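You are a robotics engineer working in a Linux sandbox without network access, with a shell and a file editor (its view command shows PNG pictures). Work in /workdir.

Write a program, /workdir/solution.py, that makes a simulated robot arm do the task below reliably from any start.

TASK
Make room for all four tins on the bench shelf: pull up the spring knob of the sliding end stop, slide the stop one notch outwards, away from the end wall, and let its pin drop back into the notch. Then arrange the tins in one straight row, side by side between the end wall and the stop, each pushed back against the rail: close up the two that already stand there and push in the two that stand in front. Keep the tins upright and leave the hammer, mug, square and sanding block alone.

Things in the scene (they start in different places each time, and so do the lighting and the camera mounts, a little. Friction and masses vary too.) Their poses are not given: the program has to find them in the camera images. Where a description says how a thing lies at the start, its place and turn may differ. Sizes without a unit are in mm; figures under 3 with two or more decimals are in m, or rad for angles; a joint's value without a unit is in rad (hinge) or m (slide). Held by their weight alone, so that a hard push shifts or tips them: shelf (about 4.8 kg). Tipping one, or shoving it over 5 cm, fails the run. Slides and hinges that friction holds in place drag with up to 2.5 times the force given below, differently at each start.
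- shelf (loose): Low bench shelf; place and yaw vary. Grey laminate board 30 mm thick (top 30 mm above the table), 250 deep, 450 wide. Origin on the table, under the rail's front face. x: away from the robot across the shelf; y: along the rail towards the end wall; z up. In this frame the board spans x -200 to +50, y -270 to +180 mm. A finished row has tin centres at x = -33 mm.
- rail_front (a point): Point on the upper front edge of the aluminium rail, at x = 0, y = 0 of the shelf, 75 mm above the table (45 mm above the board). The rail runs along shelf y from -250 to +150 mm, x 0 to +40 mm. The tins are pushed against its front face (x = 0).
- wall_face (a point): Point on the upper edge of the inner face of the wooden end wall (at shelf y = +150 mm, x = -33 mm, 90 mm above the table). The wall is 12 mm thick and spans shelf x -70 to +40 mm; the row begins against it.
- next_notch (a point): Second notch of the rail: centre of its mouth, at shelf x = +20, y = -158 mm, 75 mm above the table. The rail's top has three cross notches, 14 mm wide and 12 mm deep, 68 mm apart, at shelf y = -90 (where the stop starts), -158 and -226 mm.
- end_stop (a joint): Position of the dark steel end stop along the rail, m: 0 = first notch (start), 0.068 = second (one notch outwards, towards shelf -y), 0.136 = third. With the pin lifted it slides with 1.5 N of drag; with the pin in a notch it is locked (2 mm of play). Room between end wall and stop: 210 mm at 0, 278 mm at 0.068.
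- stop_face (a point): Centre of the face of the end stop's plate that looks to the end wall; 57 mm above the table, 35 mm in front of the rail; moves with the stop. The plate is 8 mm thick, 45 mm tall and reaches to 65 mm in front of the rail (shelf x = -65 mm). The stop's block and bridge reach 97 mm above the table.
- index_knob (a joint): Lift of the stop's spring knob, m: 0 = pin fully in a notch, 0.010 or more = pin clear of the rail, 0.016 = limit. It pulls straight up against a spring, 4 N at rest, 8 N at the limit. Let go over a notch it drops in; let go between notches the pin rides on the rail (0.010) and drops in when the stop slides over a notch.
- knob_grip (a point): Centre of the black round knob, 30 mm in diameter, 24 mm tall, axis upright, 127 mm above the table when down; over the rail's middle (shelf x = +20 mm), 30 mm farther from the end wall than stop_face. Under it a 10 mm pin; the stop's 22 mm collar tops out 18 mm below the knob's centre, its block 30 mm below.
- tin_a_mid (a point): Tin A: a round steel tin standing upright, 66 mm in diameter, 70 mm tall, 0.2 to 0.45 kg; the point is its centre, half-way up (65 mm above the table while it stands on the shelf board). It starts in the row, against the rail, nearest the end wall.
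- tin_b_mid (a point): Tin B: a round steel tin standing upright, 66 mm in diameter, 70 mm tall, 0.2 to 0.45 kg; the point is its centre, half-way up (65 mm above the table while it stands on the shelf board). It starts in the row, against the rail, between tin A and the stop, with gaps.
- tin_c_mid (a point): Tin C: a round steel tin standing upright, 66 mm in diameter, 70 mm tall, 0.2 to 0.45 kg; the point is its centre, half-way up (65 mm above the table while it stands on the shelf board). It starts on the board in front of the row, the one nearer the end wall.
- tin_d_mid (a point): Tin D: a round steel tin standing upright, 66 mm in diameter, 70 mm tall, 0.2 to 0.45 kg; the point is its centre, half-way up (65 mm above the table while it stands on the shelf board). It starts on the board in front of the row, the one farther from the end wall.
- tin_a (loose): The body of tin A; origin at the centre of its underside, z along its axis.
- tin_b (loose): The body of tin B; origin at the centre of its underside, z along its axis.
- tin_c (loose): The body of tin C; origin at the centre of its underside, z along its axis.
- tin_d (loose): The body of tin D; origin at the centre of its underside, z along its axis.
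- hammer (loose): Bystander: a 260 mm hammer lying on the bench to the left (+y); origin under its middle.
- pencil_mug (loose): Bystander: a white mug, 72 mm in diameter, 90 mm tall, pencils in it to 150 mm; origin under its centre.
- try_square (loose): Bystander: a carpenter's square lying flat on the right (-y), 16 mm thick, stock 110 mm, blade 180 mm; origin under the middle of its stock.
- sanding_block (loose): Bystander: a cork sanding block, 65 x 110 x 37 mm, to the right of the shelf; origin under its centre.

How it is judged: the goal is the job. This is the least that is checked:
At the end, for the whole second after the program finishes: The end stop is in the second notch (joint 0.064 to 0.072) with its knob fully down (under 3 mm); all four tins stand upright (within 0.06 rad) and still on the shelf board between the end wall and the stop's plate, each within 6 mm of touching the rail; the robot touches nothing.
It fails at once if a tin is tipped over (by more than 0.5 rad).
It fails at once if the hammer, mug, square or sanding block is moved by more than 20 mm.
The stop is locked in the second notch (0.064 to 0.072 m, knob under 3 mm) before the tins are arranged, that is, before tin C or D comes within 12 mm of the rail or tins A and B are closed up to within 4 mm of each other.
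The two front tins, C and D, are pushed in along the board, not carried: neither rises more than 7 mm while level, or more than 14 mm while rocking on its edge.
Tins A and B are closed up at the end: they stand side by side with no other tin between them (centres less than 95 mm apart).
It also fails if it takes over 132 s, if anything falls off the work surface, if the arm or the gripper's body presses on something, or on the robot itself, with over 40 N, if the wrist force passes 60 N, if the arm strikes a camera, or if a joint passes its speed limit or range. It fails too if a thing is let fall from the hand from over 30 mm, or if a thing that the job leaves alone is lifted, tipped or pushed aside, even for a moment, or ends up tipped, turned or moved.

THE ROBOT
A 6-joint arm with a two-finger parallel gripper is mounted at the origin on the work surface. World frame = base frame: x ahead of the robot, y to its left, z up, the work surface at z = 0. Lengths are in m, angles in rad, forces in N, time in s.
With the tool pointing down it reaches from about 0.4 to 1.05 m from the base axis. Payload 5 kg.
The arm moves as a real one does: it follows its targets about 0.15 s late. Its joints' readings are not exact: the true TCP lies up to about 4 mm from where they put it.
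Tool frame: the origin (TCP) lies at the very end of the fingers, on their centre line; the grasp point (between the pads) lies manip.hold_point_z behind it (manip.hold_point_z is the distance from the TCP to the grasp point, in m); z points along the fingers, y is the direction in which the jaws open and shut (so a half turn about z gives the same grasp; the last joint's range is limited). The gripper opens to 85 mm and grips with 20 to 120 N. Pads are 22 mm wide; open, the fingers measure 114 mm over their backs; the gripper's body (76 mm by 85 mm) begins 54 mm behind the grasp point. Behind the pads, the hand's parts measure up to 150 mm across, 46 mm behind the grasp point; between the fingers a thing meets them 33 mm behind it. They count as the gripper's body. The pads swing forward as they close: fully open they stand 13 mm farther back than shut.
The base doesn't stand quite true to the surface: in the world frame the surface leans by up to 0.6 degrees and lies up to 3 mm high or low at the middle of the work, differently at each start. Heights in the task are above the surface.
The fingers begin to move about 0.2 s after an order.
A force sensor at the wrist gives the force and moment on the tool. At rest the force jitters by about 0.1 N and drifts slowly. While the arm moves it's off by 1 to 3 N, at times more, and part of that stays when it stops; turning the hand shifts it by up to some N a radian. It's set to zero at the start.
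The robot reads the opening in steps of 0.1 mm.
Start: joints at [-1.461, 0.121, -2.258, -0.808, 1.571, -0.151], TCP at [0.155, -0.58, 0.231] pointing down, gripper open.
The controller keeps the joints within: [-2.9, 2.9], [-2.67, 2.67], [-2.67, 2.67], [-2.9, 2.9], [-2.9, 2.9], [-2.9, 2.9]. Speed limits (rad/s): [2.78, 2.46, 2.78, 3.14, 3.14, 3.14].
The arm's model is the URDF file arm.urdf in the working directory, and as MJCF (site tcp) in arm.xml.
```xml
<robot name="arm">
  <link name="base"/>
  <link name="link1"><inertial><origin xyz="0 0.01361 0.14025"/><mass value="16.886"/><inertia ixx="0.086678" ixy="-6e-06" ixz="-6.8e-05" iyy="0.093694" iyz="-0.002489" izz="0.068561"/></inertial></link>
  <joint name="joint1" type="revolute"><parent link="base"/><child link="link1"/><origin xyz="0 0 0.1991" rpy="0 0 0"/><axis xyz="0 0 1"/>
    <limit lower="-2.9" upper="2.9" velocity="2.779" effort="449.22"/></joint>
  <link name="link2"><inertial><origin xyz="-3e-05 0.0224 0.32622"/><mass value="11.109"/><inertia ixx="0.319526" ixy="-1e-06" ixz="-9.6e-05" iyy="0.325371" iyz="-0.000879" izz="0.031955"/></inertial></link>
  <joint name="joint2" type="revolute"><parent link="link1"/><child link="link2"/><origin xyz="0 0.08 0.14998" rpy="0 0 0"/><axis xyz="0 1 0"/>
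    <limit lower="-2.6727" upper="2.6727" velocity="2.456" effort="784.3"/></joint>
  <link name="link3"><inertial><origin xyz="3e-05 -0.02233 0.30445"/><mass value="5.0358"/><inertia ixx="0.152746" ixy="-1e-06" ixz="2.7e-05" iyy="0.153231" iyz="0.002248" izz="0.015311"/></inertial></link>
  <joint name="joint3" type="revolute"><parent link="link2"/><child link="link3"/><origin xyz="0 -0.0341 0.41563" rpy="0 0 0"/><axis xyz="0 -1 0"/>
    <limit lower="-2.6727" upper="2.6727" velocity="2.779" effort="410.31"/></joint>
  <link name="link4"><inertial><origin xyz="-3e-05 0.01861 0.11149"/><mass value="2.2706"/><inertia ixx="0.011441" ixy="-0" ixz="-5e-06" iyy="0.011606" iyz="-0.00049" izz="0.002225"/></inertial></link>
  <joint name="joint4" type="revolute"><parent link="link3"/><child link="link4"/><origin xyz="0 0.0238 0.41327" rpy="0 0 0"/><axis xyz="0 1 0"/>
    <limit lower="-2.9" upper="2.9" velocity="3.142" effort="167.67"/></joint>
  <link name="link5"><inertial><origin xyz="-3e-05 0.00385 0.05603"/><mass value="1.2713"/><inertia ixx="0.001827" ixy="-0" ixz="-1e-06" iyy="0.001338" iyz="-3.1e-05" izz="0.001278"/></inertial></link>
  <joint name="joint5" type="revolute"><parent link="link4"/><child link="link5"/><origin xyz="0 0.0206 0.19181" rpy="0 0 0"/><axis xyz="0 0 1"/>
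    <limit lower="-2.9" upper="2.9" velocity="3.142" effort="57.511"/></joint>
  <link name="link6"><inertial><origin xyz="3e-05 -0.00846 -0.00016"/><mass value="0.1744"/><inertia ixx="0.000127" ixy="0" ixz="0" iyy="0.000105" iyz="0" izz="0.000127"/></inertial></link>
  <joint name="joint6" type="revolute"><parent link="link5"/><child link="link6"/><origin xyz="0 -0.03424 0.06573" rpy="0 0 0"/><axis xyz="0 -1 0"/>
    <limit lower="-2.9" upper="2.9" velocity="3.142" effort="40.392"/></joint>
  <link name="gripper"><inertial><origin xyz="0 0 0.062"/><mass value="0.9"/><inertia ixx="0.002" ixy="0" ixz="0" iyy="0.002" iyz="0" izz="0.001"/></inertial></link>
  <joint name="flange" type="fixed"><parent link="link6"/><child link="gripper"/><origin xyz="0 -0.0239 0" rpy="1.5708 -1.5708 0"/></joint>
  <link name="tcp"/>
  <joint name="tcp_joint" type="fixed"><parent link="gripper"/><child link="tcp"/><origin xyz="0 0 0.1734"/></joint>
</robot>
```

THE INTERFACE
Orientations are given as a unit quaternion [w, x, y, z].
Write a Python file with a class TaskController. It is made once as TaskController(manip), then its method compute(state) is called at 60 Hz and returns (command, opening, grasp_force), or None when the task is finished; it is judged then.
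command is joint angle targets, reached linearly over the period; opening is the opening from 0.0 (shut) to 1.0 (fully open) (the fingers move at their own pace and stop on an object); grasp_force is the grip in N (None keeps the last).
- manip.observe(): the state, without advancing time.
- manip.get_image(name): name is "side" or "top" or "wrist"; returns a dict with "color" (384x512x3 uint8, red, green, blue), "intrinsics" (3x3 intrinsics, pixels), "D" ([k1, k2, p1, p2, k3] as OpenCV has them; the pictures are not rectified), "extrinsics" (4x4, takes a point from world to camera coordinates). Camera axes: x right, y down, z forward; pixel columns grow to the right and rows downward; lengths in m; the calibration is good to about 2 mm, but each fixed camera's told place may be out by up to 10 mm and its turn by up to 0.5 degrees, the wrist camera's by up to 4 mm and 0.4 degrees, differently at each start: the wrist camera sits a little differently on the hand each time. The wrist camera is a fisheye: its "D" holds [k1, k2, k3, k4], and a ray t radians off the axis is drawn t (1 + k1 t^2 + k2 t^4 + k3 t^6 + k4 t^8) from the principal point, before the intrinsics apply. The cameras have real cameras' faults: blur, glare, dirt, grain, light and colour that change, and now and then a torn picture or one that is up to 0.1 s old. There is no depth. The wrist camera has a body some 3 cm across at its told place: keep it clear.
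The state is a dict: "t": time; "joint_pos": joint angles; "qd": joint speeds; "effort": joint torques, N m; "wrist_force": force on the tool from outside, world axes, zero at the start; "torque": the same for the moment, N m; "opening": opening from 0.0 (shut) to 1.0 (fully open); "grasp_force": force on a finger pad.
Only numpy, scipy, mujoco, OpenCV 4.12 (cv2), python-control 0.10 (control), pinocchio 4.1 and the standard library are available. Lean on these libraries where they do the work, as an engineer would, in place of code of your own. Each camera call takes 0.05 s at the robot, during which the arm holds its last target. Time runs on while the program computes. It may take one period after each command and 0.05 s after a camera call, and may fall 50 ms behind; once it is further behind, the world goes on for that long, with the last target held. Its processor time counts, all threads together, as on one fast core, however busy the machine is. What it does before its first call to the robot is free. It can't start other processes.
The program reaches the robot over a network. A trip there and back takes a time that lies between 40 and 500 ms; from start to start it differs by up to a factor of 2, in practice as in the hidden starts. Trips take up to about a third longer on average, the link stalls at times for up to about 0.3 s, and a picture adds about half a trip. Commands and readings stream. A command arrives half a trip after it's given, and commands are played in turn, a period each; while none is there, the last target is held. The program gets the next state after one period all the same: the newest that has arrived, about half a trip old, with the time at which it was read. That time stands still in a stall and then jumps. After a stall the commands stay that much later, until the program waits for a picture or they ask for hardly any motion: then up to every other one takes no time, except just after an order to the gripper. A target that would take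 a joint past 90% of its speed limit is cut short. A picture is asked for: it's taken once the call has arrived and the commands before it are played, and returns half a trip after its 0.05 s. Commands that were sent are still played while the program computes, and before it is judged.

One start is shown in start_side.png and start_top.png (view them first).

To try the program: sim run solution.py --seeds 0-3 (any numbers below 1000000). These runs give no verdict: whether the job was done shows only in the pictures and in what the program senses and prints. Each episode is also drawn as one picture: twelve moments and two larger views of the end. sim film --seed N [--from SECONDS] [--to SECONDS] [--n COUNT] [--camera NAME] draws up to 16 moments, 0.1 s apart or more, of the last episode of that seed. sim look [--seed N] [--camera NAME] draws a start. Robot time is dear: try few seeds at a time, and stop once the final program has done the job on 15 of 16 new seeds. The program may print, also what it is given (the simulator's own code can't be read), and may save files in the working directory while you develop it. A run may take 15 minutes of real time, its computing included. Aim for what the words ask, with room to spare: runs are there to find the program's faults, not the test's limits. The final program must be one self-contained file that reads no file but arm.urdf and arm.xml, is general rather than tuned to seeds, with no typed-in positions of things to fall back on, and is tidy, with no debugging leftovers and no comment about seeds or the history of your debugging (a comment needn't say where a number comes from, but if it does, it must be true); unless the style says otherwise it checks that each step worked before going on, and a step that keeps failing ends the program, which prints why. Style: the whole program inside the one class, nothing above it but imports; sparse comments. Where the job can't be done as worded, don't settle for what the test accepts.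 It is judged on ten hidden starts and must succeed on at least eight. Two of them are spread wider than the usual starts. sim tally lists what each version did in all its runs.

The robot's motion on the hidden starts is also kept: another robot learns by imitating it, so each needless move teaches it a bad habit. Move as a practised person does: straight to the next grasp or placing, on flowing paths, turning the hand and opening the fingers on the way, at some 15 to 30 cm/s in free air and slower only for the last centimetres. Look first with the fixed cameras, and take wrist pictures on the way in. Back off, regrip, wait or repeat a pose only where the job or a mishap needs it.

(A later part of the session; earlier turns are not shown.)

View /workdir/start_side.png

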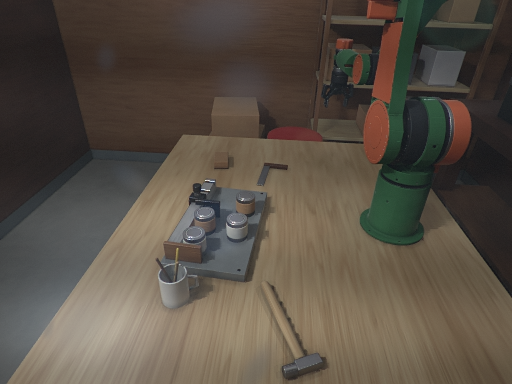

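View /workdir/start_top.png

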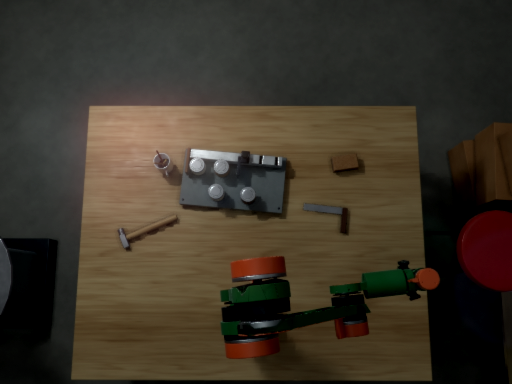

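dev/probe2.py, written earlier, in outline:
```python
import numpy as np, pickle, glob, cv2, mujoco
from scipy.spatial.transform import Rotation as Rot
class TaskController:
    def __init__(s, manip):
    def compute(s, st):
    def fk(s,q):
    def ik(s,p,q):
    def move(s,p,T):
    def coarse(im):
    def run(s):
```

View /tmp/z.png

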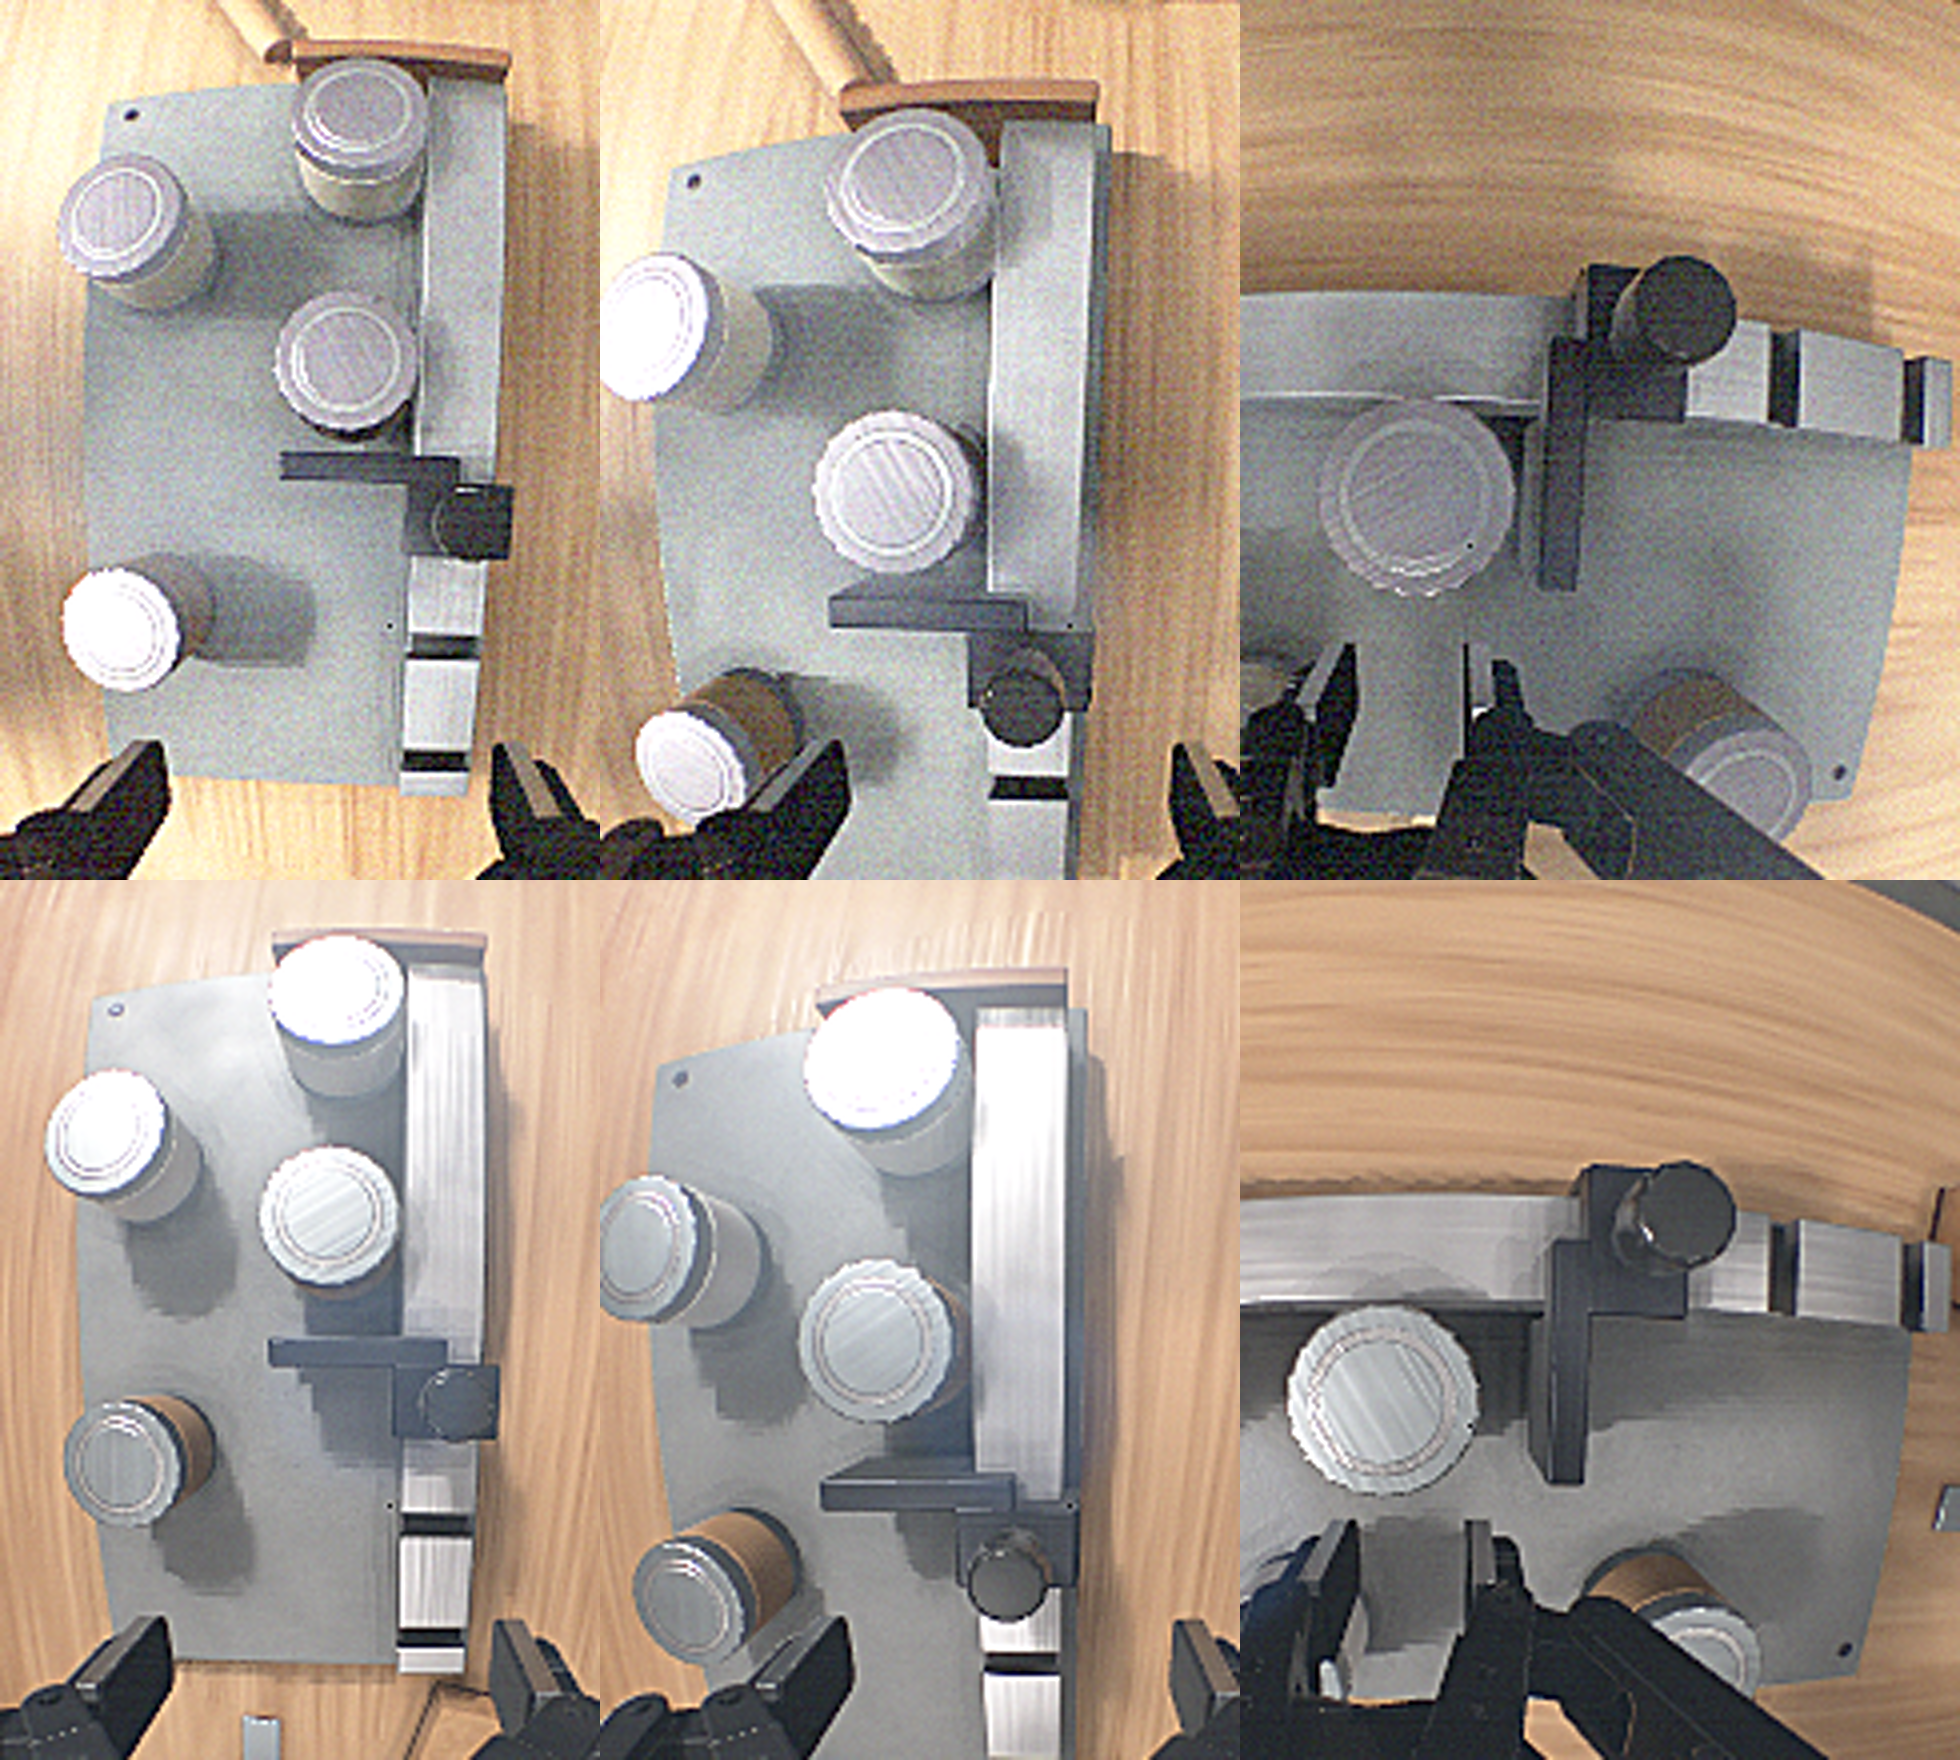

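```bash
cd /workdir; cat > dev/vis.py <<'E'
import cv2, numpy as np
from scipy.spatial.transform import Rotation
class Vis:
    TIN_R=.033; TIN_TOP=.100; BOARD=.030
    def __init__(self):
        self.mount=np.zeros(3); self.shelf=np.zeros(6); self.tins={}; self.stop=0.
    @staticmethod
    def prep(pic,name):
        pic=dict(pic); pic['fisheye']=name=='wrist'
        c=pic['color']
        if name!='wrist': c=cv2.undistort(c,pic['intrinsics'],np.asarray(pic['D']))
        pic['rgb']=cv2.GaussianBlur(c.astype(np.float32),(0,0),.7)
        return pic
    @staticmethod
    def frame(p):
        return Rotation.from_euler('xyz',p[3:]).as_matrix()
    def to_world(self,P,pose=None):
        pose=self.shelf if pose is None else pose
        return P@self.frame(pose).T+pose[:3]
    def project(self,pic,P,mount=None):
        E,K=pic['extrinsics'],pic['intrinsics']
        c=P@E[:3,:3].T+E[:3,3]
        if pic['fisheye']:
            c=c+(self.mount if mount is None else mount)
            r=np.hypot(c[...,0],c[...,1])+1e-12
            t=np.arctan2(r,c[...,2])
            s=t*np.polyval(np.r_[pic['D'][3::-1],1],t*t)/r
        else: s=1/c[...,2]
        return c[...,:2]*s[...,None]*K.diagonal()[:2]+K[:2,2]
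    @staticmethod
    def sample(img,uv):
        return cv2.remap(img,uv.astype(np.float32),None,cv2.INTER_LINEAR,borderMode=cv2.BORDER_REPLICATE)
    def find_board(self,pic,centre,yaws,reach,cell):
        rgb=pic['rgb']; wood=(rgb[...,0]-rgb[...,2])/(rgb.sum(2)+20)
        hx,hy,n,g=round(.125/cell),round(.225/cell),round(reach/cell),2
        U,V=np.meshgrid(np.arange(-hx-n-4,hx+n+5)*cell,np.arange(-hy-n-4,hy+n+5)*cell,indexing='ij')
        grid=np.dstack([U,V,np.full_like(U,self.BOARD)]); best=(-np.inf,None)
        for yaw in yaws:
            pose=np.r_[centre,0,0,0,yaw]
            w=self.sample(wood,self.project(pic,self.to_world(grid,pose)))
            a,b=cv2.blur(w,(2*hy+1,3)),cv2.blur(w,(3,2*hx+1))
            at=lambda m,i,j:m[hx+4+i:hx+4+i+2*n+1,hy+4+j:hy+4+j+2*n+1]
            sides=np.array([at(a,s*(hx+g),0)-at(a,s*(hx-g),0) for s in(1,-1)]+[at(b,0,s*(hy+g))-at(b,0,s*(hy-g)) for s in (1,-1)])
            score=sides.mean(0)+.5*sides.min(0)
            i,j=np.unravel_index(score.argmax(),score.shape)
            if score[i,j]>best[0]:
                pose[:3]=self.to_world(np.array([(i-n)*cell+.075,(j-n)*cell+.045,0]),pose)
                best=(score[i,j],pose)
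        return best
    @staticmethod
    def chunks(lines,size):
        out=[]
        for a,b in np.array(lines)/1000:
            n=max(1,round(np.linalg.norm(b-a)/size))
            out.append(np.linspace(a,b,5*n+2)[1:-1].reshape(n,5,3))
        return np.concatenate(out)
    def fit_edges(self,pic,proj,x0,prior,sigma,ranges):
        x=x0.copy()
        for R in ranges:
            uv=proj(x); t=uv[:,-1]-uv[:,0]; nrm=t[:,::-1]*[1,-1]/np.linalg.norm(t,axis=1)[:,None]
            off=np.arange(-R-1,R+1.01,.25)
            prof=self.sample(pic['rgb'],(uv[:,:,None]+nrm[:,None,None]*off[:,None]).reshape(-1,len(off),2)).reshape(len(uv),5,len(off),3).mean(1)
            g=np.linalg.norm(prof[:,4:]-prof[:,:-4],axis=2); off=off[2:-2]
            k=(np.sqrt(g)*np.exp(-.5*(off/R)**2))[:,1:-1]*((g[:,1:-1]>=g[:,2:])&(g[:,1:-1]>=g[:,:-2]))
            i=np.arange(len(g)); good=k.max(1)>0; k=k.argmax(1)+1
            a,b,c=g[i,k-1],g[i,k],g[i,k+1]
            d=off[k]+.125*(a-c)/np.minimum(a-2*b+c,-1e-6)*good
            w0=good*b*b/(b*b+8**2)
            J=np.stack([((proj(x+e)-uv)[:,2]*nrm).sum(1) for e in np.eye(len(x))*1e-5],1)/1e-5
            dx=np.zeros(len(x))
            for c in np.linspace(R/2,max(R/6,.4),6):
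                w=w0/(1+((d-J@dx)/c)**2)**2/.5**2
                dx=np.linalg.solve(J.T*w@J+np.diag(sigma**-2),J.T@(w*d)+(prior-x)/sigma**2)
            x+=dx
        self.dbg=(uv[:,2],nrm,d,w0,d-J@dx)
        return x,np.mean((np.abs(d-J@dx)<.8)&(w0>.3))
    def calibrate(self,pic,tool):
        L=[]
        for y in (42.5,-42.5):
            o=y+6.5*np.sign(y)
            L+=[[(9,y,-13),(-9,y,-13)],[(-11,y,-16),(-11,y,-42)],[(11,y,-13),(11,o,-13)],[(11,o,-16),(11,o,-28)]]
        P=self.chunks(L,.006)@tool[1].T+tool[0]
        self.mount,q=self.fit_edges(pic,lambda m:self.project(pic,P,m),np.zeros(3),np.zeros(3),np.full(3,.003),(6,4,2,2))
        return q
    def hidden(self,pic,P):
        E=pic['extrinsics']; eye=(-E[:3,:3].T@(E[:3,3]+self.mount)-self.shelf[:3])@self.frame(self.shelf)
        ray=(eye-P)/(eye[2]-P[:,2:]); Q=P[:,None]+ray[:,None]*np.arange(.003,.11,.004)[:,None]
        s=self.stop*1000
        boxes=np.array([[(0,-250,0),(40,150,75)],[(-72,148,0),(42,164,91)],[(-68,-73-s,0),(23,-57-s,98)],[(-5,-113-s,0),(50,-67-s,98)],[(3,-107-s,0),(37,-73-s,140)]])/1000
        hit=((Q[:,:,None]>boxes[:,0])&(Q[:,:,None]<boxes[:,1])).all(3).any(2)
        for c in self.tins.values():
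            hit|=(np.linalg.norm(Q[...,:2]-c,axis=2)<self.TIN_R+.003)&(Q[...,2]<self.TIN_TOP+.002)
        uv=self.project(pic,self.to_world(P))
        return hit.any(1)|(uv[:,1]>208)|(uv[:,1]<8)
    def fit_shelf(self,pic,ranges,prior=None):
        L=[[(x,-268,30),(x,178,30)] for x in (-200,50)]+[[(-198,y,30),(48,y,30)] for y in(-270,180)]
        L+=[[(x,-248,75),(x,148,75)] for x in (0,40)]
        L+=[[(2,y,75),(38,y,75)] for y in (-83,-97,-151,-165,-219,-233,-250,150)]
        L+=[[(-68,162,90),(38,162,90)]]
        P=self.chunks(L,.015); P=P[~self.hidden(pic,P[:,::2].reshape(-1,3)).reshape(-1,3).any(1)]
        prior=self.shelf*[1,1,0,0,0,1]
        self.shelf,q=self.fit_edges(pic,lambda p:self.project(pic,self.to_world(P,p)),self.shelf,prior,np.array([.02,.02,.003,.006,.006,.05]),ranges)
        return q
    def rect(self,pic,z,xr,yr,cell):
        U,V=np.meshgrid(np.arange(*xr,cell),np.arange(*yr,cell),indexing='ij')
        return self.sample(pic['rgb'],self.project(pic,self.to_world(np.dstack([U,V,0*U+z]))))
E
cat > dev/t3.py <<'E'
import sys,pickle,cv2,numpy as np,time
sys.path.insert(0,'dev');from probe2 import TaskController as T;from vis import Vis
np.set_printoptions(precision=2,suppress=True)
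kin=T(None);rows=[];rr=[];pads=[]
def draw(pic,v,box,f):
    a=cv2.resize(pic['color'][box[1]:box[3],box[0]:box[2],::-1],None,fx=f,fy=f,interpolation=cv2.INTER_CUBIC)
    for u,n,d,w,r in zip(*v.dbg):
        p=((u+n*(d-r)-box[:2]+.5)*f-.5);cv2.circle(a,tuple(p.round().astype(int)),2,(0,255,0) if abs(r)<.8 and w>.3 else (0,0,255),-1)
    return a
for k in (0,1):
    L,_=pickle.load(open(f'data/views{k}.pkl','rb'));v=Vis();P=[v.prep(l,l['name']) for l in L]
    t=time.time();sc,v.shelf=v.find_board(P[0],(.55,0),np.radians(np.arange(-40,41,2)),.3,.005);print('top',sc,v.shelf*1000,time.time()-t)
    print('side',v.find_board(P[1],(.55,0),np.radians(np.arange(-40,41,2)),.3,.005))
    for i in (5,4,3,2):
        q=v.calibrate(P[i],kin.fk(P[i]['st']['joint_pos']));print('mount',v.mount*1000,q)
    pads.append(draw(P[2],v,(160,200,320,260),10))
    t=time.time();sc,v.shelf=v.find_board(P[3],v.to_world(np.array([-.075,-.045,0]))[:2],v.shelf[5]+np.radians(np.arange(-3,3.1,1)),.045,.0025);print('wr',sc,v.shelf*1000,time.time()-t)
    row=[]
    for i in (3,4,5,6):
        t=time.time();q=v.fit_shelf(P[i],(5,3,2,2));print(v.shelf*1000,q,time.time()-t);row.append(draw(P[i],v,(110,20,400,240),3))
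    rows.append(cv2.hconcat(row[:2]));rows.append(cv2.hconcat(row[2:]))
    v.fit_shelf(P[3],(5,3,2,2))
    rr.append(v.rect(P[3],.097,(-.1,.07),(-.15,.05),.0002)[...,::-1].clip(0,255).astype('u1'))
cv2.imwrite('/tmp/z.png',cv2.vconcat(rows[:2]+rows[2:3]));cv2.imwrite('/tmp/p.png',cv2.vconcat(pads));cv2.imwrite('/tmp/r.png',cv2.hconcat(rr))
E
python dev/t3.py
```

View /tmp/z.png

View /tmp/p.png

View /tmp/r.png

```text
top 0.26443994 [580.  85.   0.   0.   0.   0.] 0.39252138137817383
side (np.float32(0.10565918), array([ 0.58,  0.09,  0.  ,  0.  ,  0.  , -0.03]))
mount [ 1.02 -0.16 -4.38] 0.85
mount [ 0.75  0.03 -3.63] 0.85
mount [ 0.89  0.12 -3.93] 0.85
mount [ 0.95  0.11 -3.7 ] 0.85
wr 0.11164551 [581.52  82.36   0.     0.     0.   -34.91] 0.07901430130004883
[581.88  82.21  -0.98   1.27   5.67 -38.16] 0.9029126213592233 0.03830432891845703
[581.94  81.37   0.05   2.13   4.92 -40.97] 0.9259259259259259 0.03172421455383301
[582.12  83.45   0.22   3.21   2.73 -37.38] 0.95 0.034915924072265625
[582.48  83.19  -0.61   3.61   0.86 -36.43] 0.9558823529411765 0.029270648956298828
top 0.20116624 [619.03 -55.32   0.     0.     0.    69.81] 0.36590123176574707
side (np.float32(0.102307364), array([ 0.61, -0.01,  0.  ,  0.  ,  0.  ,  0.07]))
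mount [ 1.43 -0.94 -2.92] 0.85
mount [ 0.99 -0.49 -1.7 ] 0.85
mount [ 1.05 -0.3  -2.  ] 0.85
mount [ 1.26 -0.4  -1.87] 0.85
wr 0.074147075 [615.29 -64.33   0.     0.     0.    52.36] 0.07439589500427246
[613.57 -62.53  -3.52  -0.76   5.12  59.13] 0.8333333333333334 0.03574323654174805
[613.7  -63.72  -2.92   2.51   4.43  56.81] 0.9367088607594937 0.03452181816101074
[614.79 -64.56  -3.57   0.1   -0.78  58.08] 0.9875 0.03339266777038574
[614.1  -64.56  -3.76  -1.37   1.28  56.88] 0.9701492537313433 0.03362083435058594
```

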